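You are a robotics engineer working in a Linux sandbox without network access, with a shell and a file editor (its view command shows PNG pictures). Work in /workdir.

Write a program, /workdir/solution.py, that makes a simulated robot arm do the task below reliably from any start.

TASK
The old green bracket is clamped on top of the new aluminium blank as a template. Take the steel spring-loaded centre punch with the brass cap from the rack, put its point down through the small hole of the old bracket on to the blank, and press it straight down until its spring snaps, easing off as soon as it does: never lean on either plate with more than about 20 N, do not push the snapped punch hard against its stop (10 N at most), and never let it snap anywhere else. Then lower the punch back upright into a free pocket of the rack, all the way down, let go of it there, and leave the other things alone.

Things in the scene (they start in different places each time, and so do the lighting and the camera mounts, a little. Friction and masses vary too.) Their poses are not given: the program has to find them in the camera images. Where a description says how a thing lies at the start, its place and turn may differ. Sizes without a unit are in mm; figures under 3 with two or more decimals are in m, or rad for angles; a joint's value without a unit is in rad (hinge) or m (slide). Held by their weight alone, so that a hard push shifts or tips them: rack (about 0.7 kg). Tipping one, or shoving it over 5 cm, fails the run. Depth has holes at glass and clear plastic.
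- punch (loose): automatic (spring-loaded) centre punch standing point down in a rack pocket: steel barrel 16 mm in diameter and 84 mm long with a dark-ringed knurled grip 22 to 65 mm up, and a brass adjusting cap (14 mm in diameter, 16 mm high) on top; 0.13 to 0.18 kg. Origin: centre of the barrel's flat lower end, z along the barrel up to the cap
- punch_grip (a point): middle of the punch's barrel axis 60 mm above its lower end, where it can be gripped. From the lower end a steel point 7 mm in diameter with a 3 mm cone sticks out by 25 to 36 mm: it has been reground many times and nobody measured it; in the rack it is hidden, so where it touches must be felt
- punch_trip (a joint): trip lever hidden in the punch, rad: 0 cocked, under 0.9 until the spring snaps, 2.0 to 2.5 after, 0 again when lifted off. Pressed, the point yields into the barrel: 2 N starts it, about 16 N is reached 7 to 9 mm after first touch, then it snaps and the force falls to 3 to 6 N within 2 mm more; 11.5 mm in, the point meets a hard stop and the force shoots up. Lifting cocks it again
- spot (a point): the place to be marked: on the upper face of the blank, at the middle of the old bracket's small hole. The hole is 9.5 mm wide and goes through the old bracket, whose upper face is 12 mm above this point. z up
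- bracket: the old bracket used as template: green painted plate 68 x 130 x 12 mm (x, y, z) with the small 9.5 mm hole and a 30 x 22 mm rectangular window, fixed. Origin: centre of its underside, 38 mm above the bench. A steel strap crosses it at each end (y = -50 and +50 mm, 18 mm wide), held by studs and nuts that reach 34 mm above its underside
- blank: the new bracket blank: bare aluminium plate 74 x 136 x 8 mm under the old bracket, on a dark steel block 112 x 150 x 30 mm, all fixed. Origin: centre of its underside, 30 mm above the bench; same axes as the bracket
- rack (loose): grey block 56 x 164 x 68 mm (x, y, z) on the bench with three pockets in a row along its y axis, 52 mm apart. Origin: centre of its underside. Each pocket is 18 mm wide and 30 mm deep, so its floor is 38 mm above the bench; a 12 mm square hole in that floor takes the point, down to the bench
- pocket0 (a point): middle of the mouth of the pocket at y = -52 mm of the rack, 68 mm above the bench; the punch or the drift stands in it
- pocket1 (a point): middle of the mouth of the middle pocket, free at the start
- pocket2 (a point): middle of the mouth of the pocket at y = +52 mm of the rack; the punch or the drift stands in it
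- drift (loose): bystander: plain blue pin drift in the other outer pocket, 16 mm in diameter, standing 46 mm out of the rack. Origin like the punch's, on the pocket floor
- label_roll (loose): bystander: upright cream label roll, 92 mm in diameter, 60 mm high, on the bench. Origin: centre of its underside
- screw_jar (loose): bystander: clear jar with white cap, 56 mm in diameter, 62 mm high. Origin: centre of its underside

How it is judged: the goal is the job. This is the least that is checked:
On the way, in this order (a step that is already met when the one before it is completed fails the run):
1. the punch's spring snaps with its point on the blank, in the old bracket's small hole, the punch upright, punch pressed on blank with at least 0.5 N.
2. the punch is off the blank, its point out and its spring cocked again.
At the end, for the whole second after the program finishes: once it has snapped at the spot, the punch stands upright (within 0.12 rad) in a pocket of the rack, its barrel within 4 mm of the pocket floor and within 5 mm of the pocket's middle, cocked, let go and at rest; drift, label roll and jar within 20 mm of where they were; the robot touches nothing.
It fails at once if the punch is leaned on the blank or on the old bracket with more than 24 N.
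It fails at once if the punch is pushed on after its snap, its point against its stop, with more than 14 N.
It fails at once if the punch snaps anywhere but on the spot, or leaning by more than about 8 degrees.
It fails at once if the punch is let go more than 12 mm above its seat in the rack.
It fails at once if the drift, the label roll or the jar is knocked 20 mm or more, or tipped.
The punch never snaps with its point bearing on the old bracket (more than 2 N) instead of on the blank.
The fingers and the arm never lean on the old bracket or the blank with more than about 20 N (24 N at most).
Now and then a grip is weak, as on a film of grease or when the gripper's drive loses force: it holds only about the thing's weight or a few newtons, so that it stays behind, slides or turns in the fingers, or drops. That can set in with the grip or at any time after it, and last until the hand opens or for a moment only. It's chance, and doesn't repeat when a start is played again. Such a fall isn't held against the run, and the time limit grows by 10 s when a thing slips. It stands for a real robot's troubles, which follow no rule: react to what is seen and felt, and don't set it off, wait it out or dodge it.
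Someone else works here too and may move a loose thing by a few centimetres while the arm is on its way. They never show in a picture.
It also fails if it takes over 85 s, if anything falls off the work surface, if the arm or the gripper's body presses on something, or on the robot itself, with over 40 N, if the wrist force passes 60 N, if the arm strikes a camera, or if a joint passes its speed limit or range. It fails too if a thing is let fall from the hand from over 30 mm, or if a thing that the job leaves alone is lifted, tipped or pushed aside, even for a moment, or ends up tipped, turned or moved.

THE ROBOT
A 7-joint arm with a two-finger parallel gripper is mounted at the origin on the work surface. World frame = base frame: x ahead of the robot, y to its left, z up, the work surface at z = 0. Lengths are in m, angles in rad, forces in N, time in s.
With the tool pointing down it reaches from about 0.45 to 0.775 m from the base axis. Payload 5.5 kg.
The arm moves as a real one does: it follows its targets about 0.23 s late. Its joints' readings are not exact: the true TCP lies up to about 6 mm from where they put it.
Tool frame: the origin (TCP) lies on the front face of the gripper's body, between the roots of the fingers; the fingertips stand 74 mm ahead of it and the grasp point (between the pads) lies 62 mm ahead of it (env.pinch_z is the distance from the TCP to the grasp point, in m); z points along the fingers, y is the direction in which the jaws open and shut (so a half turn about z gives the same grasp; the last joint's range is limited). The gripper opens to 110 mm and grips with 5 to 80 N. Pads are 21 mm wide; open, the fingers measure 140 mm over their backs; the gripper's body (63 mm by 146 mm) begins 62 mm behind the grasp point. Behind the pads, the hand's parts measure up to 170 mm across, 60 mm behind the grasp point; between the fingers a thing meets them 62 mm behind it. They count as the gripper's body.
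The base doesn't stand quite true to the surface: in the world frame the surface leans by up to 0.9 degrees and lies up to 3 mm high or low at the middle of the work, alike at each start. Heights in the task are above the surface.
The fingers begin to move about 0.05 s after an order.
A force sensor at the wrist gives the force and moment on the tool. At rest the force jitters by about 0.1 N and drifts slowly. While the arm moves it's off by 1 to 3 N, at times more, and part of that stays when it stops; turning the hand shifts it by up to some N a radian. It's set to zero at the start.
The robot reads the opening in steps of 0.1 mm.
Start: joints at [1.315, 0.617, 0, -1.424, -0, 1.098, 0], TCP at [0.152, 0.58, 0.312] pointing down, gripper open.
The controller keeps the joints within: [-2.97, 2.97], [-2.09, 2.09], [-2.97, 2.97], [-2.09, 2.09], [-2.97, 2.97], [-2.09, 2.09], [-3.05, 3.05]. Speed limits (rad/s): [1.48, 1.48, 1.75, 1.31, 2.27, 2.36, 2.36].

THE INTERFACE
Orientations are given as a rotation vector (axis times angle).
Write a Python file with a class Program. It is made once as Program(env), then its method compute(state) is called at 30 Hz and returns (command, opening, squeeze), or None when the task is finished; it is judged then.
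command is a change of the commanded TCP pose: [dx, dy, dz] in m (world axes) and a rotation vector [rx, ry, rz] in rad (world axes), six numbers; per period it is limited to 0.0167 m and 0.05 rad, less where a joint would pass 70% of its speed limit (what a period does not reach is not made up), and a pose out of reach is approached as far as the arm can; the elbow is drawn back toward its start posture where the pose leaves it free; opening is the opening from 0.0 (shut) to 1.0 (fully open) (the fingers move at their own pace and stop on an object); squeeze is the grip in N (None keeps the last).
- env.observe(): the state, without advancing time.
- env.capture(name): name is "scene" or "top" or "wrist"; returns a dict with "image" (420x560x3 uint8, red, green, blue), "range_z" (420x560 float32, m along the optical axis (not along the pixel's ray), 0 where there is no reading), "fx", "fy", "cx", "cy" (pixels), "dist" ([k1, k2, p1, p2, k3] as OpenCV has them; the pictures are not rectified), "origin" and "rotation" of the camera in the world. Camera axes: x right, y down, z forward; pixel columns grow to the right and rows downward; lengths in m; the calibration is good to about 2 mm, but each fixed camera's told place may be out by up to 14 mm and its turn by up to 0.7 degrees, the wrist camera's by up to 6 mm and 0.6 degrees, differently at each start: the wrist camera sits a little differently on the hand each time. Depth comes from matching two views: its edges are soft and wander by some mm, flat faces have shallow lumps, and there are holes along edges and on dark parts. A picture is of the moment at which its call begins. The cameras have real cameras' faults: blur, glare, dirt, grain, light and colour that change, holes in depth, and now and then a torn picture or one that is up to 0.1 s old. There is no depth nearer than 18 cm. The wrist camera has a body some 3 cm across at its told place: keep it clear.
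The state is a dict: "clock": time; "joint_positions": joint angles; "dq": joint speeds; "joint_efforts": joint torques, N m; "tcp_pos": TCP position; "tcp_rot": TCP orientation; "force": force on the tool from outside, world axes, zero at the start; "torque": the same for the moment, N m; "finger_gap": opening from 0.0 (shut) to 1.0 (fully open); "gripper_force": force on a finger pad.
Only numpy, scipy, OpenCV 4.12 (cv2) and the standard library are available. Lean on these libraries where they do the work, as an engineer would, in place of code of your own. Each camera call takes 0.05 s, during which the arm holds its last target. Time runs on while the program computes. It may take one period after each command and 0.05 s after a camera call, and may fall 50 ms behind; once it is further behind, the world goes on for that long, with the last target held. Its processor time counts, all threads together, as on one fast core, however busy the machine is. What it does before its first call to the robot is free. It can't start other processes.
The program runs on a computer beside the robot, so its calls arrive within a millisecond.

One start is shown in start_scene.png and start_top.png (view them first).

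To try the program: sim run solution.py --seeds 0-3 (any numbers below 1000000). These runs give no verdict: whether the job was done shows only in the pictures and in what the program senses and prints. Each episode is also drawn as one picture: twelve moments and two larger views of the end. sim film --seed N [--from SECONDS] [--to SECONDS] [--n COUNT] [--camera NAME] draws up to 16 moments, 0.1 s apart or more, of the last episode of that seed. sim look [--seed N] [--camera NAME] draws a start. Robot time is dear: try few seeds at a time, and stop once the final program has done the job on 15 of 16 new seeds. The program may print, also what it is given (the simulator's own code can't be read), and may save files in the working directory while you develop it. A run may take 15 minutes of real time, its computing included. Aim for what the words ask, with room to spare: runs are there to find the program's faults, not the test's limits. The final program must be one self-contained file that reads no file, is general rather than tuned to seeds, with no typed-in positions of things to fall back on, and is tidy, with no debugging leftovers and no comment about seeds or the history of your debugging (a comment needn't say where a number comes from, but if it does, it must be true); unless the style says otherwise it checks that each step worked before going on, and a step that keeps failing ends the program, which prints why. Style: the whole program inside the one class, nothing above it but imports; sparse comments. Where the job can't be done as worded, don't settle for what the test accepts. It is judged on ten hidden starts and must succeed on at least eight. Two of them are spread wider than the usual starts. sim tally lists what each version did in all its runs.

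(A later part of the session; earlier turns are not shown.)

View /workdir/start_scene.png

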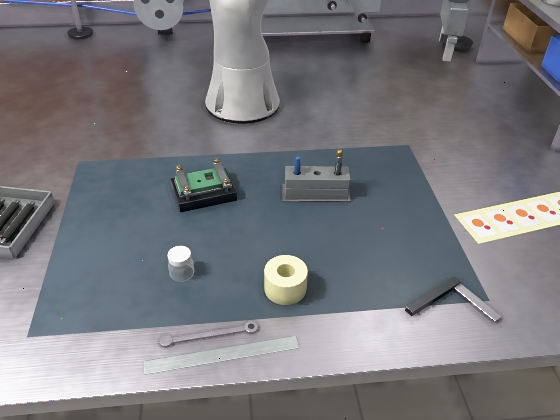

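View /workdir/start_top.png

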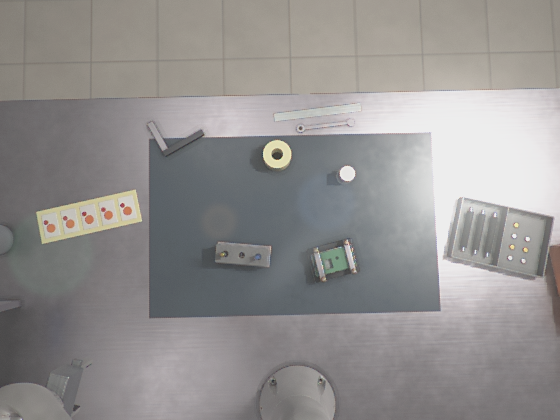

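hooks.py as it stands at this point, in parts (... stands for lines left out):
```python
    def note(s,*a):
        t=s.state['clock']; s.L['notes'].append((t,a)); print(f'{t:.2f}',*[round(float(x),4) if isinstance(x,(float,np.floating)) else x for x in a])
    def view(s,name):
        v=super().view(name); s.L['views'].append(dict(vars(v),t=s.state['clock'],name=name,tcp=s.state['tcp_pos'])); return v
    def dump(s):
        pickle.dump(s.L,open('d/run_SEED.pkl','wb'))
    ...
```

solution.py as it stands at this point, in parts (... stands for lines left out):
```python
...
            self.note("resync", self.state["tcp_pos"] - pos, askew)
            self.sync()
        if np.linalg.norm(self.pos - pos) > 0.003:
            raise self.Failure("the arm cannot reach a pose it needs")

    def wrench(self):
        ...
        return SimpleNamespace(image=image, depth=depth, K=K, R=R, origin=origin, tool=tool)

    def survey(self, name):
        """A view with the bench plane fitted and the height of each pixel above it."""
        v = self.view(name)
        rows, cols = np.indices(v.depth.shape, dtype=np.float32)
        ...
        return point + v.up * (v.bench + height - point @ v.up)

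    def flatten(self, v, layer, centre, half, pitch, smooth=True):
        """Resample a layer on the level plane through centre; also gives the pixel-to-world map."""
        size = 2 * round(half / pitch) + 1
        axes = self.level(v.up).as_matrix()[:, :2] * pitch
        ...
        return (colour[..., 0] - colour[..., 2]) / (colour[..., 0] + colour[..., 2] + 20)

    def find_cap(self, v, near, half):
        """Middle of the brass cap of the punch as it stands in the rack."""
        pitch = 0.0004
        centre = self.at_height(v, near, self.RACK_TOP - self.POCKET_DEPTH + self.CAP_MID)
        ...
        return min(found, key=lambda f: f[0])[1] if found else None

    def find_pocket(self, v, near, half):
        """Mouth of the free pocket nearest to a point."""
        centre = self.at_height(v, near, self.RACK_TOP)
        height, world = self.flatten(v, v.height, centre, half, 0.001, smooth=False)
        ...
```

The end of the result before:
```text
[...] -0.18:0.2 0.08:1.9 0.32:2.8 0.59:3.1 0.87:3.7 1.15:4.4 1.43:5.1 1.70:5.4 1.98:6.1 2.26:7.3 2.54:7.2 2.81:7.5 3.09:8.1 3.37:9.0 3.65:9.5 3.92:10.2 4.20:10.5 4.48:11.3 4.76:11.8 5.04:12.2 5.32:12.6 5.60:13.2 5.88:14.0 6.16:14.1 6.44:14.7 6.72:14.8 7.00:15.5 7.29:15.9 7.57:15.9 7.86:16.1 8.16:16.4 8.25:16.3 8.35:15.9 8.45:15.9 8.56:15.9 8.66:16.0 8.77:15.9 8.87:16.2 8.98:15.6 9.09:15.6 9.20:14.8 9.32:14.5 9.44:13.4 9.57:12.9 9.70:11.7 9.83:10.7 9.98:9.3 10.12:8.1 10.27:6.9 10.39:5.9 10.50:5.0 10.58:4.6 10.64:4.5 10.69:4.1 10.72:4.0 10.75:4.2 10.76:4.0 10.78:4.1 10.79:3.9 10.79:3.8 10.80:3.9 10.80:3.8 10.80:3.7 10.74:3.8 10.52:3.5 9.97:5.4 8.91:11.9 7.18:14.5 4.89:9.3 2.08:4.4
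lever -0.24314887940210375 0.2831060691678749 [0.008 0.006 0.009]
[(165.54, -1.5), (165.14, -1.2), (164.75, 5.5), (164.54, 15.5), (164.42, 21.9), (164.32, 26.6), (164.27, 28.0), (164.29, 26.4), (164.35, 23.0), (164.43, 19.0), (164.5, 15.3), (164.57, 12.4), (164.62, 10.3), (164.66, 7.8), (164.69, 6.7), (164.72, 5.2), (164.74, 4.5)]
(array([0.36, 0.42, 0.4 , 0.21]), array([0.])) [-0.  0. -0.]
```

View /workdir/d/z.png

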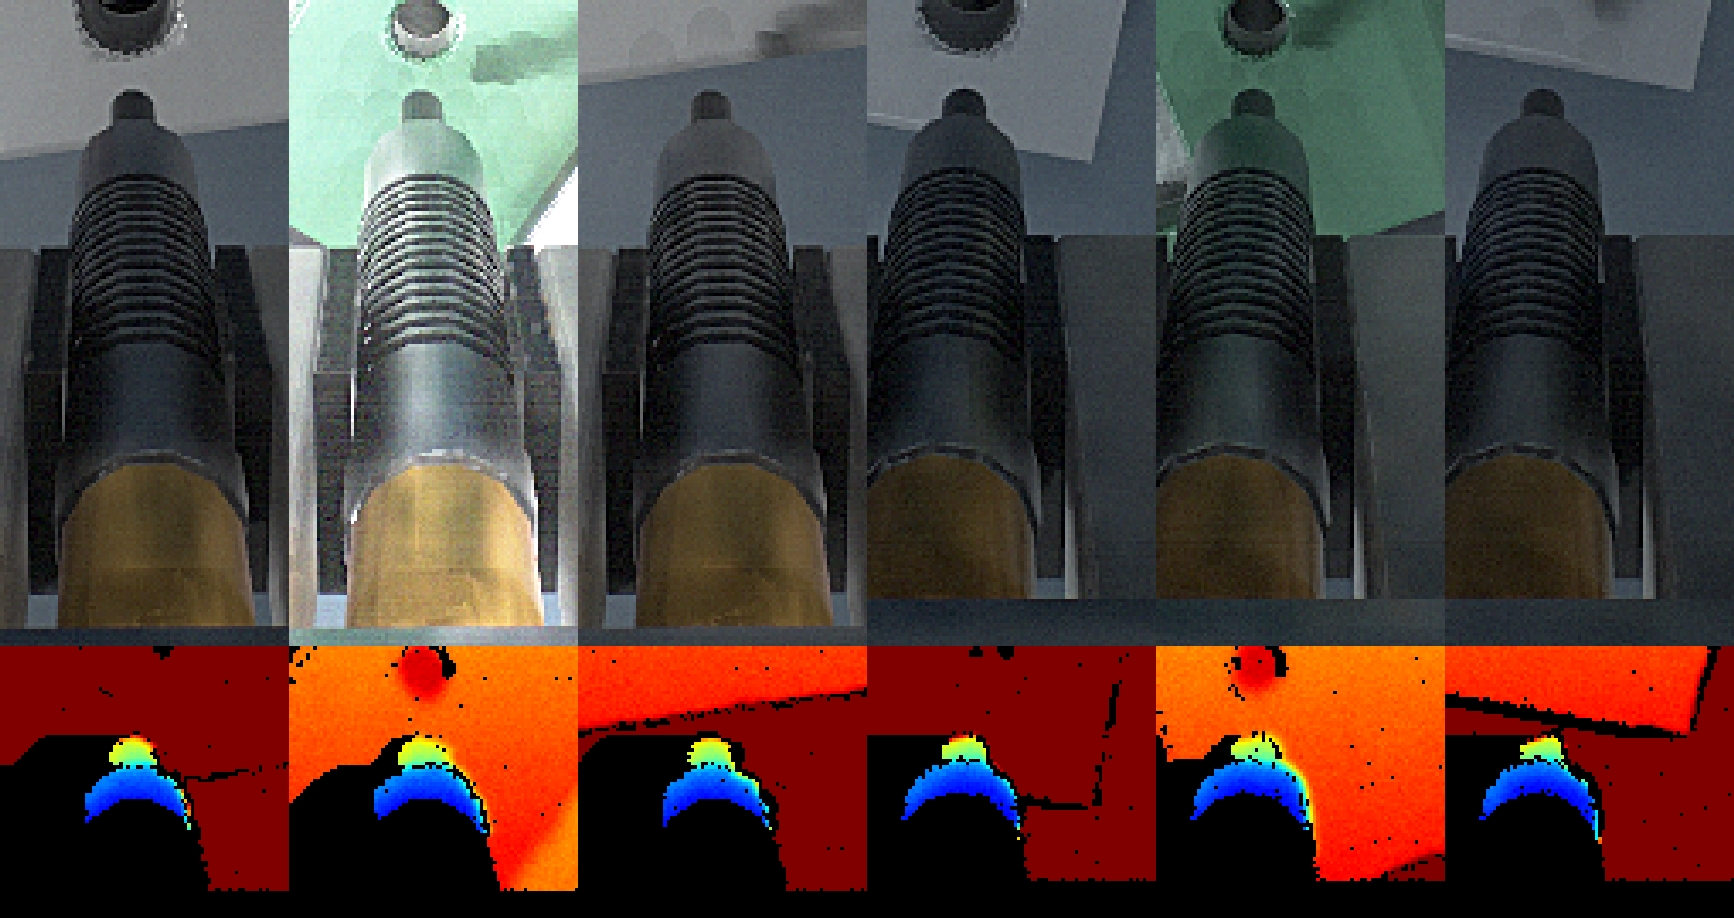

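```bash
cd /workdir; cat > src.py <<'E'
from itertools import product
from types import SimpleNamespace

import cv2
import numpy as np
from scipy.optimize import least_squares
from scipy.spatial import cKDTree
from scipy.spatial.transform import Rotation


class Program:
    """Marks the blank through the old bracket's small hole and puts the punch back in the rack.

    The job is a generator that yields one command per period. The "heel" is the centre of the
    barrel's lower end and "lean" the punch's angle to the tool axis, about the jaws' axis.
    """

    DT = 1 / 30
    SHOULDER, UPPER_ARM, FOREARM, HAND = 0.36, 0.42, 0.40, 0.21
    MAX_GAP, FINGER, PAD_HALF = 0.110, 0.074, 0.0105
    MAT = 0.001
    PLATE_TOP, PLATE, HOLE_R = 0.050, 0.012, 0.00475
    RACK_TOP, POCKET_DEPTH, POCKET_R = 0.068, 0.030, 0.009
    BARREL, BARREL_R, CAP_MID, CAP_R = 0.084, 0.008, 0.091, 0.007
    POINT_MAX, POINT_R, GRIP = 0.036, 0.0035, 0.060
    CARRY = 0.163
    SQUEEZE, HARD_SQUEEZE, LIGHT_SQUEEZE = 50.0, 80.0, 15.0
    GREEN = np.float32([-0.6, 1, -0.4])

    class Failure(Exception):
        pass

    class Dropped(Exception):
        pass

    def __init__(self, env):
        self.env = env
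        self.state = self.pos = self.rot = self.yaw = self.mount = self.mouth = None
        self.opening, self.squeeze = 1.0, self.SQUEEZE
        self.up = np.array([0, 0, 1.0])
        self.cam_turn, self.cam_shift = np.eye(3), np.zeros(3)
        self.tare = np.zeros(6)
        self.nuts = []
        self.holding = self.marked = False
        self.heel, self.lean, self.slide, self.cap_bias = None, 0.0, 0.0, 0.0
        self.point_length = None
        self.steps = self.job()

    def compute(self, state):
        self.state = state
        try:
            return next(self.steps, None)
        except self.Failure as why:
            print(f"Stopped: {why}.")
            return None

    # The job

    def job(self):
        self.sync()
        hole, hole_up, near = yield from self.prepare()
        cap = yield from self.locate(near)
        for _ in range(6):
            try:
                if (yield from self.take(cap)):
                    yield from self.mark(hole, hole_up)
                if self.holding:
                    yield from self.stow()
                near = self.mouth
            except self.Dropped:
                near = yield from self.back_off()
            cap = yield from self.locate(near)
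            if self.marked:
                print("Done: the spot is marked and the punch stands in the rack.")
                return
        raise self.Failure("the spot is still not marked after six grips")

    def prepare(self):
        (bracket, rack), _ = yield from self.must_see("the bracket or the rack", "top", self.find_things)
        bearings = [np.arctan2(p[1], p[0]) for p in (bracket, rack)]
        self.yaw = np.mean(bearings)
        turned = self.yaw + (1.7 if self.yaw - bearings[0] < 1.1 else -1.7)
        yield from self.move(bracket + self.up * 0.19, self.facing_down(turned), speed=0.5)
        hole, v = yield from self.must_see("the small hole", "wrist", self.find_hole, bracket, 0.07)
        self.nuts = self.brass_spots(v)
        yield from self.move(hole + self.up * 0.16)
        for yaw in (self.yaw, turned, self.yaw):
            first = yield from self.must_see("the small hole", "wrist", self.find_hole, hole, 0.035)
            yield from self.move(self.pos, self.facing_down(yaw))
            second = yield from self.must_see("the small hole", "wrist", self.find_hole, hole, 0.035)
            if self.calibrate(first, second):
                break
        else:
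            raise self.Failure("the wrist camera could not be calibrated")
        hole, v = yield from self.must_see("the small hole", "wrist", self.find_hole, hole, 0.035)
        self.nuts = [p for p in self.nuts + self.brass_spots(v) if np.linalg.norm(p - hole) < 0.11]
        self.up = v.up
        self.note("HOLE", hole, v.up, len(self.nuts))
        yield from self.glide(self.pos + self.up * 0.03)
        return hole, v.up, rack

    def locate(self, near):
        """The cap of the punch standing in the rack. A punch found elsewhere is put there first."""
        for _ in range(4):
            cap, axis, v = yield from self.search(near)
            self.up = v.up
            if axis is None:
                return cap
            try:
                near = cap
                if (yield from self.pick_up(cap, axis, v)):
                    yield from self.stow()
                    near = self.mouth
            except self.Dropped:
                near = yield from self.back_off()
        raise self.Failure("the fallen punch could not be put back in the rack")

    def search(self, near):
        stations = [(0, 0, 0.29), (0.07, 0, 0.40), (-0.12, 0, 0.40), (0, 0.2, 0.42), (0, -0.2, 0.42), (0.22, 0, 0.36)]
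        for dx, dy, height in stations:
            spot = near[:2] + (dx, dy)
            spot *= np.clip(np.linalg.norm(spot), 0.42, 0.75) / np.linalg.norm(spot)
            yield from self.move(np.r_[spot, height], self.facing_down(self.yaw))
            last = None
            for _ in range(12):
                found, v = yield from self.look("wrist", self.find_punch, near, tries=2)
                if found is None:
                    break
                if found[1] is None or (last is not None and np.linalg.norm(found[0] - last) < 0.0015):
                    return *found, v
                last = found[0]
                yield from self.wait(0.2)
        raise self.Failure("the punch is nowhere to be seen at rest")

    def take(self, cap):
        """Grip the standing punch and lift it clear. False if it did not come along firmly."""
        self.opening = 0.5
        yield from self.move(cap + self.up * 0.1, self.facing_down(self.yaw))
        self.mouth = cap - self.up * (self.CAP_MID - self.POCKET_DEPTH)
        seen, v = yield from self.look("wrist", self.find_cap, cap, 0.03)
        if seen is None or np.linalg.norm(seen - cap) > 0.008:
            return False
        self.mouth = self.mouth + seen - cap
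        seat = self.mouth - self.up * self.POCKET_DEPTH
        self.set_hold(0.0, 0.0)
        yield from self.move(self.tcp_for(seat + self.up * 0.035))
        if not (yield from self.cap_ahead(0.035)):
            yield from self.glide(seen + self.up * 0.12)
            return False
        yield from self.move(self.tcp_for(seat))
        if not (yield from self.cap_ahead(0.0)):
            yield from self.glide(seen + self.up * 0.12)
            return False
        self.squeeze = self.SQUEEZE
        firm = yield from self.close()
        if firm:
            yield from self.cap_ahead(0.0)
            yield from self.move(self.tcp_for(seat + self.up * 0.010))
            yield from self.check_hold(with_lean=False)
            firm = abs(self.slide) < 0.0015
        if not firm:
            print("The punch did not come along; gripping again.")
            yield from self.move(self.tcp_for(seat + self.up * 0.001))
            yield from self.release()
            return False
        self.holding = True
        yield from self.move(self.tcp_for(self.above(self.mouth, self.RACK_TOP)))
        yield from self.check_hold()
        return abs(self.slide) < 0.002 and abs(self.lean) < 0.05

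    def mark(self, hole, up):
        self.up = up
        yield from self.move(self.tcp_for(self.above(hole, self.PLATE_TOP)), self.facing_down(self.yaw, self.lean))
        for _ in range(2):
            yield from self.check_hold()
            if not (-0.008 < self.slide < 0.025 and abs(self.lean) < 0.15):
                return
            rot = self.facing_down(self.yaw, self.lean)
            beside = self.facing_down(self.yaw).apply([0.009, 0, 0])
            hover = (self.point_length or self.POINT_MAX) + 0.006
            yield from self.move(self.tcp_for(hole + beside + up * hover, rot), rot)
            yield from self.check_hold()
            seen, _ = yield from self.look("wrist", self.refine_hole, hole, tries=2)
            self.note("HOLE2", None if seen is None else (seen - hole) * 1000)
            hole = hole if seen is None else seen
            if self.point_length is None:
                yield from self.measure_point(hole)
            if (yield from self.enter_hole(hole)):
                self.marked = yield from self.press(hole)
            yield from self.glide(self.pos + up * (self.point_length + 0.012 - self.heel_height(hole)))
            if self.marked:
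                return
            print("The punch did not snap; lifting it off.")
            self.squeeze = self.HARD_SQUEEZE
            self.point_length = None
            yield from self.settle()

    def measure_point(self, hole):
        """A light touch on the old bracket beside the hole tells how far the point sticks out."""
        yield from self.zero()
        if not (yield from self.feel(-self.up, 0.026, 0.009, 1.2)):
            raise self.Failure("the point does not meet the old bracket where it was seen")
        self.point_length = self.heel_height(hole)
        self.note("length", self.point_length)
        yield from self.glide(self.state["tcp_pos"] + self.up * 0.003)
        yield from self.wait(0.15)

    def enter_hole(self, hole):
        aim = hole + self.up * (self.point_length + 0.003)
        for _ in range(4):
            yield from self.move(self.tcp_for(aim))
            yield from self.zero()
            if not (yield from self.feel(-self.up, 0.013, 0.009, 1.2, twist=0.1)):
                return True
            push = np.cross(self.up, self.load()[3:])
            self.note("graze", self.load(), self.heel_height(hole) - self.point_length)
            aim = aim + 0.001 * push / max(np.linalg.norm(push), 0.08)
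            yield from self.glide(self.pos + self.up * ((self.tcp_for(aim) - self.pos) @ self.up))
        return False

    def press(self, hole):
        """Press until the force collapses. True if that was the spring and not the grip."""
        peak, touch, slide = 0.0, None, self.slide
        while True:
            yield from self.step(-self.up * (0.004 if peak < 12 else 0.0025) * self.DT)
            force = self.load()[:3] @ self.up
            depth = self.point_length - self.heel_height(hole) - self.PLATE
            peak = max(peak, force)
            if peak < 3 and force < 1.2:
                touch = None
                if depth > 0.005:
                    return False
                continue
            touch = depth if touch is None else touch
            travel = depth - touch
            if force < peak - 6.5:
                break
            yielding = peak < 13 and force < 1500 * travel - 1.5
            off_blank = touch < -0.005 and force > 3
            if yielding or off_blank or force > 18.5 or travel > 0.0108:
                self.note("giveup", touch, travel, peak, force)
                return False
        self.note("snap", touch, travel, peak, force)
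        if peak < 13:
            return False
        yield from self.wait(0.25)
        force = self.load()[:3] @ self.up
        self.note("rest", force, self.point_length - self.heel_height(hole) - self.PLATE - touch, self.load()[3:])
        yield from self.check_hold(with_lean=False)
        return travel > 0.0065 and force < 8 and abs(self.slide - slide) < 0.002

    def stow(self):
        """Carry the punch to a free pocket, lower it to the floor and let go."""
        askew = abs(self.lean) > 0.3
        for _ in range(3):
            down = self.facing_down(self.yaw)
            station = (self.above(self.mouth, self.RACK_TOP) + down.apply([0.012, 0.045 * askew, 0])
                       + self.up * (self.env.pinch_z + self.GRIP + max(self.slide, 0)))
            yield from self.glide(self.pos + self.up * max((station - self.pos) @ self.up, 0))
            yield from self.move(station, down)
            yield from self.check_hold()
            self.mouth, v = yield from self.must_see("a free pocket", "wrist", self.find_pocket, self.mouth, 0.11)
            self.up = v.up
            rot = self.stowing_turn(v) if askew else self.facing_down(self.yaw, self.lean)
            if askew:
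                yield from self.move(self.tcp_for(self.above(self.mouth, self.RACK_TOP), rot), rot)
            length = self.point_length or self.POINT_MAX
            yield from self.move(self.tcp_for(self.mouth + self.up * (length + 0.006), rot), rot)
            if (yield from self.insert(length, askew)):
                yield from self.release()
                return
        raise self.Failure("the punch will not go down into a pocket")

    def insert(self, length, unsure):
        yield from self.zero()
        if (yield from self.lower(length - 0.008, 0.014, 1.5)) or (yield from self.lower(0.012, 0.018, 1.5)):
            return False
        for nudge in ((0, 0), (0, 0), (1, 0), (-2, 0), (1, 1), (0, -2)):
            if any(nudge):
                yield from self.move(self.pos + np.r_[nudge, 0] * 0.001)
            elif unsure:
                yield from self.centre_in_pocket()
            yield from self.lower_to_floor()
            stop = np.array(self.state["tcp_pos"])
            yield from self.glide(stop + self.up * 0.0002)
            yield from self.check_hold(with_lean=False)
            short = self.heel_height(self.mouth) + self.POCKET_DEPTH
            self.note("short", short, self.load())
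            if short < 0.008:
                return True
            unsure = True
            yield from self.move(self.pos + self.up * (0.006 - self.heel_height(self.mouth)))
            yield from self.zero()
        return False

    def lower_to_floor(self):
        floor = -self.POCKET_DEPTH
        if (yield from self.lower(0.002, 0.018, 2.0)) or (yield from self.lower(-0.004, 0.006, 2.0)):
            return
        if (yield from self.lower(floor + 0.002, 0.018, 2.5)):
            self.note("rub", self.heel_height(self.mouth), self.load())
            if self.heel_height(self.mouth) > -0.006:
                return
            # A punch that binds in the pocket straightens itself in a lighter grip.
            self.squeeze = self.LIGHT_SQUEEZE
            yield from self.move(np.array(self.state["tcp_pos"]))
            yield from self.lower(floor - 0.005, 0.007, 8.0)
            self.squeeze = self.SQUEEZE
        else:
            yield from self.lower(floor - 0.007, 0.004, 2.0)

    def lower(self, height, speed, limit):
        far = (self.pos - self.tcp_for(self.mouth)) @ self.up - height
        return (yield from self.feel(-self.up, far, speed, limit, give=0.003))

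    def centre_in_pocket(self):
        """With only the point in the pocket, find the middle between its walls."""
        yield from self.move(self.pos + self.up * (0.012 - self.heel_height(self.mouth)))
        jaws = self.rot.apply([0, 1, 0])
        for axis in (np.cross(jaws, self.up), jaws):
            start, walls = self.pos, []
            yield from self.zero()
            for way in (axis, -axis):
                yield from self.feel(way, 0.014, 0.007, 2.5, twist=0.07)
                walls.append((self.state["tcp_pos"] - start) @ axis)
                yield from self.glide(start + axis * (walls[0] - 0.008 if len(walls) == 1 else np.mean(walls)))
                yield from self.wait(0.45)
            self.note("walls", np.array(walls) * 1000)
        yield from self.zero()

    def close(self):
        self.opening = 0.0
        yield from self.wait(0.3)
        for _ in range(30):
            before = self.gap()
            yield from self.wait(0.07)
            if abs(self.gap() - before) < 0.00015:
                break
        self.note("closed", self.gap(), self.state["gripper_force"])
        return 0.012 < self.gap() < 0.019 and self.state["gripper_force"] > self.squeeze / 2

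    def release(self):
        self.holding = False
        self.opening = 0.35
        yield from self.wait(0.4)
        if self.gap() < 0.025:
            yield from self.wait(1.0)
        if self.gap() < 0.025:
            raise self.Failure("the fingers do not open")
        yield from self.glide(self.pos + self.rot.apply([0, 0, -0.06]))
        yield from self.glide(self.pos + self.up * max(0.24 - self.pos[2], 0))

    # A dropped punch

    def back_off(self):
        print("The punch has left the fingers; looking for it.")
        place = self.state["tcp_pos"] + Rotation.from_rotvec(self.state["tcp_rot"]).apply(self.heel)
        self.sync()
        yield from self.settle()
        self.sync()
        yield from self.glide(self.pos + self.up * max(0.29 - self.pos[2], 0))
        return place

    def pick_up(self, cap, axis, v):
        if self.mouth is None:
            raise self.Failure("the punch is not standing in the rack")
        views = [v]
        if axis @ self.up < 0.7:
            station = cap - axis * 0.04 + self.up * 0.2 + self.rot.apply([0.03, 0, 0])
            station[2] = max(station[2], 0.23)
            if self.comfort(station, self.rot) > 0:
                yield from self.move(station)
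                found, v = yield from self.look("wrist", self.find_fallen)
                if found is None:
                    return False
                cap, axis = found
                views.append(v)
        heel = cap - axis * self.CAP_MID
        pos, rot = self.plan_grasp(heel, axis, views)
        self.opening, self.squeeze = 0.3, self.HARD_SQUEEZE
        steep = axis @ self.up > 0.7
        away = axis if steep else self.up
        yield from self.move(pos + away * 0.07 + self.up * 0.08 * (not steep), rot)
        yield from self.move(pos + away * 0.012)
        yield from self.zero()
        if (yield from self.feel(-away, 0.012, 0.011, 3.0)):
            self.note("bump", (self.state["tcp_pos"] - pos) @ away)
            yield from self.glide(self.state["tcp_pos"] + away * 0.001)
        yield from self.settle()
        self.heel, self.slide = rot.inv().apply(heel - self.pos) * (1, 0, 1), 0.0
        along = rot.inv().apply(-axis)
        self.lean, self.cap_bias = np.arctan2(along[0], along[2]), 0.0
        self.note("hold", self.heel, self.lean)
        if not (yield from self.close()):
            yield from self.release()
            return False
        self.holding = True
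        yield from self.glide(self.pos + away * 0.04, speed=0.08)
        return True

    def plan_grasp(self, heel, axis, views):
        """A slanted grip from which the hand can stand the punch up, clear of everything seen."""
        points = np.vstack([v.points[::2, ::2][v.height[::2, ::2] > 0.007] for v in views])
        along = np.clip((points - heel) @ axis, -self.POINT_MAX, self.CAP_MID)
        points = points[np.linalg.norm(points - heel - np.outer(along, axis), axis=1) > 0.015]
        tree = cKDTree(points[:, :2])
        level = np.cross(axis, self.up + (1e-4, 0, 0))
        level /= np.linalg.norm(level)
        steep = axis @ self.up > 0.7
        slants = (0, 0.5) if steep else (0.75, 0.55, 0.95, 1.15)
        rolls = (0, 0.8, -0.8, 1.57) if steep else (0, 0.3, -0.3)
        for roll, grip, slant in product(rolls, (self.GRIP, 0.07, 0.05), slants):
            jaws = Rotation.from_rotvec(axis * roll).apply(level)
            out = np.cross(jaws, axis)
            fingers = -axis * np.cos(slant) - out * np.sin(slant)
            corner = (self.FINGER - self.env.pinch_z) * np.sin(slant) + self.PAD_HALF * np.cos(slant)
            options = []
            for y in (jaws, -jaws):
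                rot = Rotation.from_matrix(np.c_[np.cross(y, fingers), y, fingers])
                deepest = heel + axis * grip - fingers * self.env.pinch_z
                comfort = min(self.comfort(deepest + self.up * rise, rot) for rise in (0, 0.15))
                for shallow in np.arange(0, corner - 0.0035, 0.001) if comfort > 0 else ():
                    if self.clearance(deepest + out * shallow, rot, views[-1], points, tree) > 0.002:
                        options.append((comfort, deepest + out * shallow, rot))
                        break
            if options:
                self.note("plan", roll, grip, slant, [o[0] for o in options], shallow)
                return max(options, key=lambda option: option[0])[1:]
        raise self.Failure("the fallen punch lies where the hand cannot grip it")

    def stowing_turn(self, v):
        points = v.points[::2, ::2][(v.height[::2, ::2] > 0.007) & (v.height[::2, ::2] < 0.12)]
        tree = cKDTree(points[:, :2])
        ends = (self.mouth - self.up * self.POCKET_DEPTH, self.above(self.mouth, self.RACK_TOP))
        now = self.joints(self.pos, self.rot)
        options = []
        for yaw in np.radians(np.arange(0, 360, 15)):
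            rot = self.facing_down(yaw, self.lean)
            seated = self.tcp_for(ends[0], rot)
            comfort = min(self.comfort(self.tcp_for(end, rot), rot) for end in ends)
            if comfort > 0 and self.clearance(seated, rot, v, points, tree) > 0.001:
                options.append((min(comfort, 0.3) - 0.1 * abs(self.joints(seated, rot) - now).max(), rot))
        if not options:
            raise self.Failure("the arm cannot stand the punch up over the rack")
        return max(options, key=lambda option: option[0])[1]

    def clearance(self, pos, rot, v, points, tree):
        """Least height of the fingers, the hand and the camera over the bench and the given points."""
        fingers = list(product((-self.PAD_HALF, 0, self.PAD_HALF), (-0.03, -0.023, -0.016, 0.016, 0.023, 0.03),
                               np.linspace(0.004, self.FINGER, 8)))
        body = list(product(np.linspace(-0.035, 0.035, 6), np.linspace(-0.088, 0.088, 14), (0, -0.02, -0.04)))
        camera = self.mount[1] + np.array(list(product((-0.02, 0, 0.02), repeat=3)))
        samples = pos + rot.apply(np.vstack([fingers, body, camera]))
        nearest = tree.query(samples[:, :2], k=12, distance_upper_bound=0.005)[1]
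        below = np.r_[points @ v.up, v.bench][nearest].max(axis=1)
        below[len(fingers):] += 0.008
        return (samples @ v.up - below).min()

    # The punch in the hand

    def gap(self):
        return self.state["finger_gap"] * self.MAX_GAP

    def set_hold(self, slide, lean):
        self.slide, self.lean = slide, lean
        self.heel = (0, 0, self.env.pinch_z) + np.array([np.sin(lean), 0, np.cos(lean)]) * (self.GRIP + slide)

    def tcp_for(self, heel, rot=None):
        return heel - (self.rot if rot is None else rot).apply(self.heel)

    def heel_height(self, over):
        return (self.state["tcp_pos"] - self.tcp_for(over)) @ self.up

    def above(self, point, its_height):
        return point + self.up * (self.CARRY - its_height)

    def cap_slide(self, v, lean):
        """How much farther out than in a true grip the cap's lower edge is seen, or None."""
        R, origin = self.mount
        along, facing = np.array([np.sin(lean), 0, np.cos(lean)]), np.array([-np.cos(lean), 0, np.sin(lean)])
        slides = np.arange(-0.025, 0.055, 0.0001)
        line = (0, 0, self.env.pinch_z) + np.outer(self.GRIP - self.BARREL + slides, along)
        around = np.linspace(-0.5, 0.5, 11)[:, None]
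        skin = line[:, None] + self.CAP_R * (facing * np.cos(around) + np.sin(around) * (0, 1, 0))
        pixels = (skin - origin) @ R @ v.K.T
        strip = cv2.remap(v.image, (pixels[..., :2] / pixels[..., 2:]).astype(np.float32), None, cv2.INTER_LINEAR)
        profile = np.median(self.brass(strip), axis=1)
        drop = np.correlate(profile, np.repeat([1, -1], 25) / 25, "valid")
        return slides[drop.argmax() + 25] if drop.max() > 0.1 else None

    def cap_ahead(self, expected):
        for _ in range(3):
            seen = self.cap_slide(self.view("wrist"), 0.0)
            yield from self.step()
            self.note("ahead", expected, seen)
            if seen is not None and abs(seen - expected) < 0.004:
                self.cap_bias = seen - expected
                return True
        return False

    def seen_lean(self, v):
        """Lean from the depth readings on the lower barrel and the point, or None."""
        R, origin = self.mount
        rows, cols = np.nonzero((v.depth > 0) & (v.depth < 0.27))
        points = (np.c_[cols, rows, np.ones(len(rows))] * v.depth[rows, cols, None]) @ (R @ np.linalg.inv(v.K)).T
        x, y, z = (points + origin - (0, 0, self.env.pinch_z)).T
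        reach = np.hypot(x, z)
        past_heel = reach - self.GRIP - self.slide
        on_barrel = (past_heel < -0.003) & (reach > 0.03) & (abs(y) < 0.005)
        on_point = (past_heel > 0.008) & (past_heel < 0.024) & (abs(y) < 0.002)
        for part, radius in ((on_barrel, self.BARREL_R), (on_point, self.POINT_R)):
            if part.sum() >= 12:
                return np.median(np.arctan2(x[part], z[part]) + np.sqrt(radius ** 2 - y[part] ** 2) / reach[part])
        return None

    def check_hold(self, with_lean=True):
        """Update how the punch sits in the fingers; a change counts once a second picture shows it too."""
        if abs(self.lean) > 0.3:
            return
        last = (self.slide, self.lean)
        for _ in range(4):
            v = self.view("wrist")
            lean = self.seen_lean(v) if with_lean else None
            self.note("lean", lean)
            lean = self.lean if lean is None or abs(lean - self.lean) < 0.02 else lean
            seen = self.cap_slide(v, lean)
            # A cap that is out of sight has been pushed up behind the gripper's body.
            slide = -0.018 if seen is None else seen - self.cap_bias
            self.note("slide", slide)
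            yield from self.step()
            if seen is not None and abs(slide - last[0]) < 0.001 and abs(lean - last[1]) < 0.02:
                break
            last = (slide, lean)
        if abs(slide - self.slide) > 0.001 or lean != self.lean:
            print(f"The punch has moved in the fingers: {slide * 1000:.1f} mm out, leaning {np.degrees(lean):.1f} deg.")
            self.squeeze = self.HARD_SQUEEZE
            self.set_hold(slide, lean)

    # Motion and touch

    def sync(self):
        self.pos = np.array(self.state["tcp_pos"])
        self.rot = Rotation.from_rotvec(self.state["tcp_rot"])

    def step(self, shift=(0, 0, 0), turn=(0, 0, 0)):
        self.pos = self.pos + shift
        self.rot = Rotation.from_rotvec(turn) * self.rot
        yield np.r_[shift, turn].astype(float), self.opening, self.squeeze
        if self.holding and self.gap() < 0.006:
            self.holding = False
            raise self.Dropped

    def wait(self, seconds):
        for _ in range(round(seconds / self.DT)):
            yield from self.step()

    def settle(self):
        yield from self.wait(0.25)
        for _ in range(20):
            before = np.array(self.state["tcp_pos"])
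            yield from self.step()
            if np.linalg.norm(self.state["tcp_pos"] - before) < 5e-5 and abs(self.state["dq"][6]) < 0.01:
                break

    def glide(self, pos, rot=None, speed=0.35):
        """Smooth move, on an arc about the base; a large turn goes the way the wrist joints allow."""
        first, last = self.rot, self.rot if rot is None else rot
        turn = (last * first.inv()).as_rotvec()
        far, angle = np.linalg.norm(pos - self.pos), np.linalg.norm(turn)
        start, end = (np.array([np.hypot(*p[:2]), np.arctan2(p[1], p[0]), p[2]]) for p in (self.pos, pos))
        by_joints = np.linalg.norm(turn[:2]) > 0.3
        if by_joints:
            joints = self.joints(self.pos, first)
            swing = self.joints(pos, last) - joints
            angle = 1.15 * max(angle, np.linalg.norm(swing * (1.3, 1.3, 1, 1.5, 1, 1, 1)))
        time = max(np.pi / 2 * max(far / speed, angle / 1.35), 2.2 * np.sqrt(far), 0.1)
        for share in (1 - np.cos(np.linspace(0, np.pi, int(np.ceil(time / self.DT)) + 1)[1:])) / 2:
            radius, bearing, height = start + (end - start) * share
            facing = self.facing(joints + swing * share) if by_joints else Rotation.from_rotvec(turn * share) * first
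            place = np.array([radius * np.cos(bearing), radius * np.sin(bearing), height])
            yield from self.step(place - self.pos, (facing * self.rot.inv()).as_rotvec())

    def move(self, pos, rot=None, speed=0.35):
        rot = self.rot if rot is None else rot
        for _ in range(3):
            yield from self.glide(pos, rot, speed)
            yield from self.settle()
            askew = (rot * Rotation.from_rotvec(self.state["tcp_rot"]).inv()).magnitude()
            if np.linalg.norm(self.state["tcp_pos"] - pos) < 0.0005 and askew < 0.003:
                return
            self.note("resync", self.state["tcp_pos"] - pos, askew)
            self.sync()
        if np.linalg.norm(self.pos - pos) > 0.003:
            raise self.Failure("the arm cannot reach a pose it needs")

    def load(self):
        return np.r_[self.state["force"], self.state["torque"]] - self.tare

    def zero(self):
        readings = []
        for _ in range(5):
            yield from self.step()
            readings.append(self.load())
        self.tare = self.tare + np.mean(readings, axis=0)

    def feel(self, way, far, speed, limit, twist=np.inf, give=0.0):
        """Creep until force or moment tell of contact, yielding sideways by `give` m/s per newton."""
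        count = int(np.ceil(far / speed / self.DT))
        for _ in range(count):
            force = self.load()[:3]
            side = force - way * (force @ way)
            side *= min(1 - 1.5 / max(np.linalg.norm(side), 1.5), 0.5)
            yield from self.step(way * far / count + side * give * self.DT)
            if -self.load()[:3] @ way > limit or np.linalg.norm(self.load()[3:]) > twist:
                yield from self.step()
                if -self.load()[:3] @ way > limit or np.linalg.norm(self.load()[3:]) > twist:
                    return True
        return False

    @staticmethod
    def level(up):
        return Rotation.from_rotvec(np.cross([0, 0, 1.0], up))

    def facing_down(self, yaw, lean=0.0):
        return self.level(self.up) * Rotation.from_euler("yz", [np.pi - lean, yaw])

    @staticmethod
    def facing(joints):
        return Rotation.from_euler("ZY", [joints[0], joints[1] - joints[3]]) * Rotation.from_euler("ZYZ", joints[4:])

    def joints(self, pos, rot):
        """Joint angles for a pose, with the elbow straight up."""
        wrist = pos - rot.apply([0, 0, self.HAND]) - (0, 0, self.SHOULDER)
        a, b = self.UPPER_ARM, self.FOREARM
        elbow = np.arccos(np.clip((wrist @ wrist - a * a - b * b) / (2 * a * b), -1, 1))
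        shoulder = np.arctan2(np.hypot(*wrist[:2]), wrist[2]) - np.arctan2(b * np.sin(elbow), a + b * np.cos(elbow))
        arm = np.array([np.arctan2(wrist[1], wrist[0]), shoulder, 0, -elbow, 0, 0, 0])
        return np.r_[arm[:4], (self.facing(arm).inv() * rot).as_euler("ZYZ")]

    def comfort(self, pos, rot):
        """Margin to joint limits and to a straight elbow or wrist; negative if there is none."""
        q = abs(self.joints(pos, rot))
        return min(q[3] - 0.35, 2.04 - q[3], 2.7 - q[4], q[5] - 0.3, 2.0 - q[5], 2.85 - q[6])

    # Vision

    def look(self, camera, finder, *args, tries=5):
        for _ in range(tries):
            v = self.survey(camera)
            found = None if v is None else finder(v, *args)
            yield from self.step()
            if found is not None:
                break
        return found, v

    def must_see(self, what, camera, finder, *args):
        found, v = yield from self.look(camera, finder, *args, tries=10)
        if found is None:
            raise self.Failure(f"{what} was not found by the {camera} camera")
        return found, v

    def view(self, name):
        shot = self.env.capture(name)
        K = np.array([[shot["fx"], 0, shot["cx"]], [0, shot["fy"], shot["cy"]], [0, 0, 1]])
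        image, depth = shot["image"], shot["range_z"]
        if np.any(shot["dist"]):
            maps = cv2.initUndistortRectifyMap(K, np.array(shot["dist"]), None, K, depth.shape[::-1], cv2.CV_32FC1)
            image, depth = cv2.remap(image, *maps, cv2.INTER_LINEAR), cv2.remap(depth, *maps, cv2.INTER_NEAREST)
        R, origin = Rotation.from_rotvec(shot["rotation"]).as_matrix(), np.array(shot["origin"])
        tool = Rotation.from_rotvec(self.state["tcp_rot"]).as_matrix()
        if name == "wrist":
            R, origin = tool @ self.cam_turn @ tool.T @ R, origin + tool @ self.cam_shift
        return SimpleNamespace(image=image, depth=depth, K=K, R=R, origin=origin, tool=tool,
                               tcp=np.array(self.state["tcp_pos"]))

    def survey(self, name):
        """A view with the bench plane fitted and the height of each pixel above it."""
        v = self.view(name)
        rows, cols = np.indices(v.depth.shape, dtype=np.float32)
        scaled = cv2.merge([cols * v.depth, rows * v.depth, v.depth])
        v.points = cv2.transform(scaled, np.c_[v.R @ np.linalg.inv(v.K), v.origin])
        some = v.points[::4, ::4][v.depth[::4, ::4] > 0].astype(float)
        some = some[(abs(some[:, 2]) < 0.04) & (np.hypot(some[:, 0], some[:, 1]) < 1.1)]
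        if len(some) < 200:
            return None
        terms = np.c_[some[:, :2], np.ones(len(some))]
        error = some[:, 2] - np.percentile(some[:, 2], 30)
        for band in (0.010, 0.005, 0.003, 0.002):
            near = abs(error) < band
            plane = np.linalg.lstsq(terms[near], some[near, 2], rcond=None)[0]
            error = some[:, 2] - terms @ plane
        v.up = np.r_[-plane[:2], 1] / np.linalg.norm(np.r_[plane[:2], 1])
        v.bench = plane[2] * v.up[2] - self.MAT
        v.height = cv2.transform(v.points, np.r_[v.up, -v.bench][None])
        v.height[v.depth == 0] = np.nan
        return v

    def calibrate(self, first, second):
        """Two sightings of the hole, the hand turned in between, give the camera's seat on the hand."""
        def mismatch(x):
            turn = Rotation.from_rotvec([x[0], x[1], 0]).as_matrix()
            seen = []
            for hole, v in (first, second):
                fix = v.tool @ turn @ v.tool.T
                seen.append(np.r_[v.origin + v.tool[:, :2] @ x[2:] + fix @ (hole - v.origin), fix @ v.up])
            return (seen[0] - seen[1]) * 1000

        fit = least_squares(mismatch, np.zeros(4))
        if np.linalg.norm(fit.x[:2]) > 0.025 or np.linalg.norm(fit.x[2:]) > 0.012:
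            return False
        v = second[1]
        self.cam_turn = Rotation.from_rotvec(np.r_[fit.x[:2], 0]).as_matrix()
        R, origin = self.cam_turn @ v.tool.T @ v.R, v.tool.T @ (v.origin - v.tcp)
        # The fingers are too near to have depth: where their outline ends gives the shift along the tool.
        shifts = np.arange(-0.012, 0.012, 0.0002)
        tips = np.array([[(-self.PAD_HALF, side * y, self.FINGER - shift) for side in (-1, 1)
                          for y in (0.059, 0.061, 0.063, 0.065)] for shift in shifts])
        pixels = (tips - origin - np.r_[fit.x[2:], 0]) @ R @ v.K.T
        pixels = (pixels[..., :2] / pixels[..., 2:]).astype(np.float32)
        clear = cv2.remap(np.maximum(v.depth, first[1].depth), pixels, None, cv2.INTER_NEAREST) > 0
        along = shifts[np.cumsum(clear.mean(axis=1) - 0.4).argmax()]
        self.cam_shift = np.r_[fit.x[2:], along if abs(along) < 0.009 else 0]
        self.mount = (R, origin + self.cam_shift)
        self.note("calib", fit.x, along)
        return True

    @staticmethod
    def at_height(v, point, height):
        return point + v.up * (v.bench + height - point @ v.up)

    def flatten(self, v, layer, centre, half, pitch, smooth=True):
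        """Resample a layer on the level plane through centre; also gives the pixel-to-world map."""
        size = 2 * round(half / pitch) + 1
        axes = self.level(v.up).as_matrix()[:, :2] * pitch
        corner = centre - axes.sum(axis=1) * (size // 2)
        warp = v.K @ v.R.T @ np.c_[axes, corner - v.origin]
        flags = cv2.WARP_INVERSE_MAP | (cv2.INTER_LINEAR if smooth else cv2.INTER_NEAREST)
        flat = cv2.warpPerspective(layer, warp, (size, size), flags=flags)
        return flat.astype(np.float32), lambda pixel: corner + axes @ pixel

    @staticmethod
    def ring_mean(layer, inner, outer):
        reach = int(np.ceil(outer))
        radius = np.hypot(*np.mgrid[-reach:reach + 1, -reach:reach + 1])
        kernel = ((radius >= inner) & (radius <= outer)).astype(np.float32)
        return cv2.filter2D(layer.astype(np.float32), -1, kernel / kernel.sum(), borderType=cv2.BORDER_CONSTANT)

    def match_shape(self, v, boxes):
        """Where a stack of boxes (half x, half y, centre y, top) best fits the heights within reach."""
        pitch, top = 0.006, max(box[3] for box in boxes)
        middle = v.origin - v.R[:, 2] * v.origin[2] / v.R[2, 2]
        flat, world = self.flatten(v, v.height, self.at_height(v, middle, top), 0.66, pitch, smooth=False)
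        known = (np.isfinite(flat) & (flat != 0)).astype(np.float32)
        flat = np.clip(np.nan_to_num(flat), -0.02, top + 0.03) * 100
        reach = round(0.1 / pitch)
        rows, cols = np.mgrid[-reach:reach + 1, -reach:reach + 1] * pitch
        disc = (np.hypot(rows, cols) <= 0.1).astype(np.float32)
        base = cv2.filter2D(flat ** 2 + 3 * (1 - known), -1, disc)
        best, place = np.inf, None
        for angle in np.radians(np.arange(0, 180, 10)):
            x = cols * np.cos(angle) + rows * np.sin(angle)
            y = rows * np.cos(angle) - cols * np.sin(angle)
            model = np.zeros_like(disc)
            for half_x, half_y, mid_y, height in boxes:
                model[(abs(x) < half_x) & (abs(y - mid_y) < half_y)] = height * 100
            cost = base - 2 * cv2.filter2D(flat, -1, model) + cv2.filter2D(known, -1, model ** 2)
            low, _, pixel, _ = cv2.minMaxLoc(cost / (model ** 2).sum())
            if low < best:
                best, place = low, world(pixel)
        self.note("match", best, place)
        return place if best < 0.4 else None

    def find_things(self, v):
        bracket = self.match_shape(v, [(0.056, 0.075, 0, 0.030), (0.034, 0.065, 0, self.PLATE_TOP),
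                                       (0.055, 0.009, -0.05, 0.058), (0.055, 0.009, 0.05, 0.058)])
        rack = self.match_shape(v, [(0.028, 0.082, 0, self.RACK_TOP)])
        return None if bracket is None or rack is None else (bracket, rack)

    def fit_rim(self, layer, radius, slack):
        """Centre of the circle near the middle across which the layer rises outward (pixels), or None."""
        angles = np.linspace(0, 2 * np.pi, 72, endpoint=False)
        spokes = np.c_[np.cos(angles), np.sin(angles)]
        out = spokes[:, None].astype(np.float32)
        layer = cv2.GaussianBlur(layer, (0, 0), 1.5)
        centre = np.full(2, len(layer) // 2, float)
        for width in (slack, slack / 2):
            radii = np.arange(radius - width, radius + width, 0.25)
            grid = (centre + spokes[:, None] * radii[:, None]).astype(np.float32)
            rise = (cv2.remap(layer, grid + out, None, cv2.INTER_CUBIC)
                    - cv2.remap(layer, grid - out, None, cv2.INTER_CUBIC))
            edge = centre + spokes * radii[rise.argmax(axis=1), None]
            fit = least_squares(lambda c: np.linalg.norm(edge - c[:2], axis=1) - c[2],
                                np.r_[centre, radius], loss="cauchy", f_scale=0.7)
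            centre = fit.x[:2]
        self.note("rim", fit.x[2] / radius, np.mean(abs(fit.fun) < 1.5), centre - len(layer) // 2)
        return centre if np.mean(abs(fit.fun) < 1.5) > 0.55 and abs(fit.x[2] - radius) < 3 else None

    def find_hole(self, v, near, half):
        centre = self.at_height(v, near, self.PLATE_TOP)
        height, world = self.flatten(v, v.height, centre, half, 0.001, smooth=False)
        green = self.flatten(v, v.image, centre, half, 0.001)[0] @ self.GREEN
        plate = abs(height - self.PLATE_TOP) < 0.003
        if plate.sum() < 50:
            return None
        solid = (plate + np.clip(green / max(np.median(green[plate]), 5), 0, 1)) / 2
        _, score, _, pixel = cv2.minMaxLoc(self.ring_mean(solid, 6, 9) ** 2 * (1 - self.ring_mean(solid, 0, 4)))
        self.note("hole", score)
        return self.refine_hole(v, world(pixel)) if score > 0.25 else None

    def refine_hole(self, v, near):
        pitch = 0.00025
        colour, world = self.flatten(v, v.image, self.at_height(v, near, self.PLATE_TOP), 0.01, pitch)
        for layer in (colour @ self.GREEN, colour.mean(axis=2)):
            pixel = self.fit_rim(layer, self.HOLE_R / pitch, 9)
            if pixel is not None:
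                return world(pixel)
        return None

    def find_pocket(self, v, near, half):
        """Mouth of the free pocket nearest to a point."""
        centre = self.at_height(v, near, self.RACK_TOP)
        height, world = self.flatten(v, v.height, centre, half, 0.001, smooth=False)
        top = abs(height - self.RACK_TOP) < 0.003
        sunk = ~(height > self.RACK_TOP - 0.003)
        score = self.ring_mean(top + 0.5 * np.isnan(height), 10, 15) * self.ring_mean(sunk, 0, 8.5)
        peaks = np.argwhere((score > 0.62) & (score == cv2.dilate(score, np.ones((31, 31)))))
        pitch = 0.0003
        for guess in sorted((world(p[::-1]) for p in peaks), key=lambda p: np.linalg.norm(p - centre)):
            colour, fine = self.flatten(v, v.image, guess, 0.015, pitch)
            pixel = self.fit_rim(colour.mean(axis=2), self.POCKET_R / pitch, 8)
            if pixel is not None:
                self.note("POCKET", (fine(pixel) - near) * 1000, (guess - near) * 1000)
                return fine(pixel)
        return None

    @staticmethod
    def brass(colour):
        colour = cv2.GaussianBlur(colour.astype(np.float32), (0, 0), 0.8)
        return (colour[..., 0] - colour[..., 2]) / (colour[..., 0] + colour[..., 2] + 20)

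    def find_punch(self, v, near):
        """The cap's middle, and the punch's axis unless it stands in the rack."""
        cap = self.find_cap(v, near, 0.15, with_depth=True)
        return self.find_fallen(v) if cap is None else (cap, None)

    def find_cap(self, v, near, half, with_depth=False):
        """Middle of the brass cap of the punch as it stands in the rack."""
        pitch, standing = 0.0005, self.RACK_TOP - self.POCKET_DEPTH + self.CAP_MID
        centre = self.at_height(v, near, standing)
        colour, world = self.flatten(v, v.image, centre, half, pitch)
        height = self.flatten(v, v.height, centre, half, pitch, smooth=False)[0]
        brass = self.brass(colour)
        for threshold in (0.13, 0.2, 0.08):
            mask = (brass > threshold).astype(np.uint8)
            for outline in cv2.findContours(mask, cv2.RETR_EXTERNAL, cv2.CHAIN_APPROX_SIMPLE)[0]:
                m = cv2.moments(cv2.convexHull(outline))
                if m["m00"] < 300:
                    continue
                cap = world((m["m10"] / m["m00"], m["m01"] / m["m00"]))
                ray = cap - v.origin
                slant = np.linalg.norm(np.cross(ray, v.up)) / abs(ray @ v.up)
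                size = m["m00"] * pitch ** 2 / (self.CAP_R ** 2 * (np.pi + 3 * slant))
                x, y, w, h = cv2.boundingRect(outline)
                over = height[y:y + h, x:x + w] - standing - 0.009
                seated = np.mean(abs(over) < 0.0035) > 0.08 > np.mean(over > 0.0035)
                self.note("cap", cap, size, np.mean(abs(over) < 0.0035), threshold)
                if 0.75 < size < 1.25 and (seated or not with_depth):
                    return cap
        return None

    def brass_spots(self, v):
        """Middles of the raised brass things of about the cap's size."""
        _, labels, stats, centres = cv2.connectedComponentsWithStats((self.brass(v.image) > 0.15).astype(np.uint8))
        spots = []
        for label in 1 + np.flatnonzero(stats[1:, 4] > 40):
            x, y, w, h, area = stats[label]
            box = np.s_[y:y + h, x:x + w]
            raised = (labels[box] == label) & (v.height[box] > 0.006)
            if raised.sum() < 10:
                continue
            depth = np.median(v.depth[box][raised])
            if 60e-6 < area * (depth / v.K[0, 0]) ** 2 < 450e-6:
                spots.append(v.origin + v.R @ np.linalg.solve(v.K, np.r_[centres[label], 1]) * (depth + 0.006))
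        return spots

    def find_fallen(self, v):
        """Cap and axis of the punch in any pose: a brass spot with a free-standing barrel behind it."""
        def beyond(points):
            pixels = (points - v.origin) @ v.R @ v.K.T
            depth = cv2.remap(v.depth, (pixels[..., :2] / pixels[..., 2:]).astype(np.float32), None, cv2.INTER_NEAREST)
            return np.where(depth > 0, depth - pixels[..., 2], np.nan)

        bearing, rise = np.radians(np.mgrid[0:360:4, -60:90:4].reshape(2, -1))
        axes = np.c_[np.cos(bearing) * np.cos(rise), np.sin(bearing) * np.cos(rise), np.sin(rise)]
        best = (0.5, None, None)
        for cap in self.brass_spots(v):
            if any(np.linalg.norm(cap - nut) < 0.014 for nut in self.nuts):
                continue
            spine = cap - axes[:, None] * np.linspace(0.01, 0.086, 14)[:, None]
            side = np.cross(axes, (cap - v.origin) / np.linalg.norm(cap - v.origin))[:, None]
            sine = np.linalg.norm(side, axis=2)
            error = beyond(spine) + self.BARREL_R / np.maximum(sine, 0.3)
            on_top = np.nan_to_num(np.exp(-(error * sine / 0.004) ** 2), nan=0.35)
            free = sum(~(beyond(spine + way * side / sine[..., None]) < 0) for way in (-0.014, 0.014)) / 2
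            score = (on_top * free * (sine > 0.3)).mean(axis=1)
            self.note("fallen?", cap, score.max(), axes[score.argmax()])
            if score.max() > best[0]:
                best = (score.max(), cap, axes[score.argmax()])
        return None if best[1] is None else self.fit_barrel(v, *best[1:])

    def fit_barrel(self, v, cap, axis):
        points = v.points[v.height > 0.006] - cap
        along = points @ axis
        points = points[(along < -0.008) & (along > -0.088) & (np.linalg.norm(np.cross(points, axis), axis=1) < 0.012)]
        if len(points) < 60:
            return None
        across = np.linalg.svd(axis[None])[2][1:]

        def line(x):
            way = axis + x[2:] @ across * 20
            return x[:2] @ across, way / np.linalg.norm(way)

        def off_skin(x):
            through, way = line(x)
            return np.linalg.norm(np.cross(points - through, way), axis=1) - self.BARREL_R

        fit = least_squares(off_skin, np.zeros(4), loss="soft_l1", f_scale=0.0007, x_scale=0.001)
        through, way = line(fit.x)
        self.note("barrel", cap + through, way, (cap + through) @ v.up - v.bench, way @ v.up, fit.fun.std(), len(points))
        return cap + through, way
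E
cat > go.sh <<'E'
#!/bin/bash
grep -v 'self\.note(' src.py > solution.py
for s in "$@"; do
 cat src.py hooks.py $EXTRA | sed "s/SEED/$s/" > dev_$s.py; sim run dev_$s.py --seeds $s > d/log_$s.txt 2>&1; rm dev_$s.py; grep -v -E "${HIDE:-XXXX}|drawn|^1 run" d/log_$s.txt
done
E
sed -i "s/,tcp=s.state\['tcp_pos'\]//" hooks.py
./go.sh 2 3 4
```

```text
seed 2: ran (28.16 s, 0.07 s of it while the program computed)
  peaks (forces smoothed over 0.04 s; joint_speed as a share of its limit): {'wrist_N': 2.01, 'joint_speed': 0.7}
  printed:
    0.00 match 0.0704 [ 0.4106 -0.2695  0.0668]
    0.00 match 0.0855 [-0.0274  0.4982  0.0893]
    4.03 resync [-0.0115  0.0318  0.0018] 0.0001
    5.39 hole 0.947
    5.39 rim 1.0881 0.9444 [-0.4417  1.2883]
    6.94 hole 0.8934
    6.94 rim 1.0869 0.9028 [-2.3143  3.3872]
    9.96 hole 0.8624
    9.96 rim 1.0986 0.9306 [-2.5639 -2.8092]
    10.04 calib [-0.0046 -0.0009 -0.0042 -0.0003] -0.001
    10.04 hole 0.8415
    10.04 rim 1.0939 0.9583 [-4.8773 -3.6702]
    10.12 HOLE [ 0.4062 -0.2879  0.0483] [-0.0028 -0.0121  0.9999] 6
    20.79 resync [-0.0062 -0.0093 -0.0009] 0.0001
    23.66 resync [0.002  0.0399 0.0003] 0.0
    Stopped: the punch is nowhere to be seen at rest.
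seed 3: ran (45.42 s, 0.12 s of it while the program computed)
  peaks (forces smoothed over 0.04 s; joint_speed as a share of its limit): {'wrist_N': 14.74, 'joint_speed': 0.57}
  printed:
    0.00 match 0.0699 [ 0.5283 -0.2508  0.0622]
    0.00 match 0.0802 [0.5283 0.1511 0.0744]
    3.65 resync [-0.0158  0.0346  0.0022] 0.0001
    4.68 hole 0.893
    4.68 rim 1.0392 0.8472 [ 3.3154 -4.4777]
    5.83 hole 0.8846
    5.83 rim 1.0758 0.8472 [ 1.2559 -3.7378]
    8.85 hole 0.9183
    8.85 rim 1.0753 0.8611 [-3.2641  0.7625]
    8.93 calib [ 0.0046 -0.004   0.0007  0.0001] 0.001
    8.93 hole 0.898
    8.93 rim 1.0824 0.8472 [-3.173   0.6858]
    9.02 HOLE [ 0.5383 -0.2526  0.0483] [-0.0015 -0.0134  0.9999] 8
    11.88 cap [0.5469 0.2123 0.134 ] 0.9423 0.583 0.13
    13.27 cap [0.5463 0.2121 0.1342] 0.952 0.0 0.13
    14.47 ahead 0.035 0.0357
    15.58 ahead 0.0 0.0003
    15.95 closed 0.0151 49.9875
    16.03 ahead 0.0 0.0002
    16.80 lean None
    16.80 slide 0.0001
    18.28 lean -0.0067
    18.28 slide 0.0001
    21.07 lean -0.0097
    21.07 slide 0.0001
    22.38 lean -0.0055
    22.38 slide 0.0
    22.47 rim 1.0657 0.7917 [ 0.2678 -1.1439]
    22.55 HOLE2 [ 0.0666 -0.288   0.1619]
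    24.08 length 0.0315
    30.48 snap -0.0004 0.0099 16.8708 9.2902
    30.75 rest 4.6955 0.0106 [0.0206 0.1009 0.0124]
    30.75 lean None
    30.75 slide 0.0001
    34.57 lean -0.0106
    34.57 slide 0.0001
    34.65 rim 1.054 0.7639 [-4.3808 -0.3841]
    34.65 POCKET [ 0.6859 -0.1143 -0.0588] [ 2.0002  0.0009 -0.053 ]
    41.53 lean None
    41.53 slide 0.0001
    41.62 short -0.0 [-1.218  -0.0546  7.8512 -0.0876  0.2743 -0.0001]
    43.98 cap [0.5469 0.2116 0.1341] 0.8951 0.6261 0.13
    Done: the spot is marked and the punch stands in the rack.
seed 4: ran (24.81 s, 0.06 s of it while the program computed)
  peaks (forces smoothed over 0.04 s; joint_speed as a share of its limit): {'wrist_N': 1.92, 'joint_speed': 0.63}
  printed:
    0.00 match 0.0714 [ 0.4889 -0.1619  0.0467]
    0.00 match 0.0849 [-0.0151  0.2399  0.0653]
    3.44 resync [-0.0122  0.0246  0.0023] 0.0001
    4.41 hole 0.8751
    4.41 rim 1.0775 0.8611 [ 5.2246 -2.5806]
    5.56 hole 0.9004
    5.56 rim 1.0737 0.9167 [3.6549 0.8004]
    8.57 hole 0.9443
    8.57 rim 1.0799 1.0 [-0.706  -1.6582]
    8.66 calib [ 0.0026 -0.0042  0.0015 -0.0004] -0.0066
    8.66 hole 0.9311
    8.66 rim 1.0778 1.0 [ 0.0376 -1.8408]
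    8.74 HOLE [ 0.5022 -0.178   0.049 ] [-0.0021 -0.0135  0.9999] 7
    Stopped: the punch is nowhere to be seen at rest.
```

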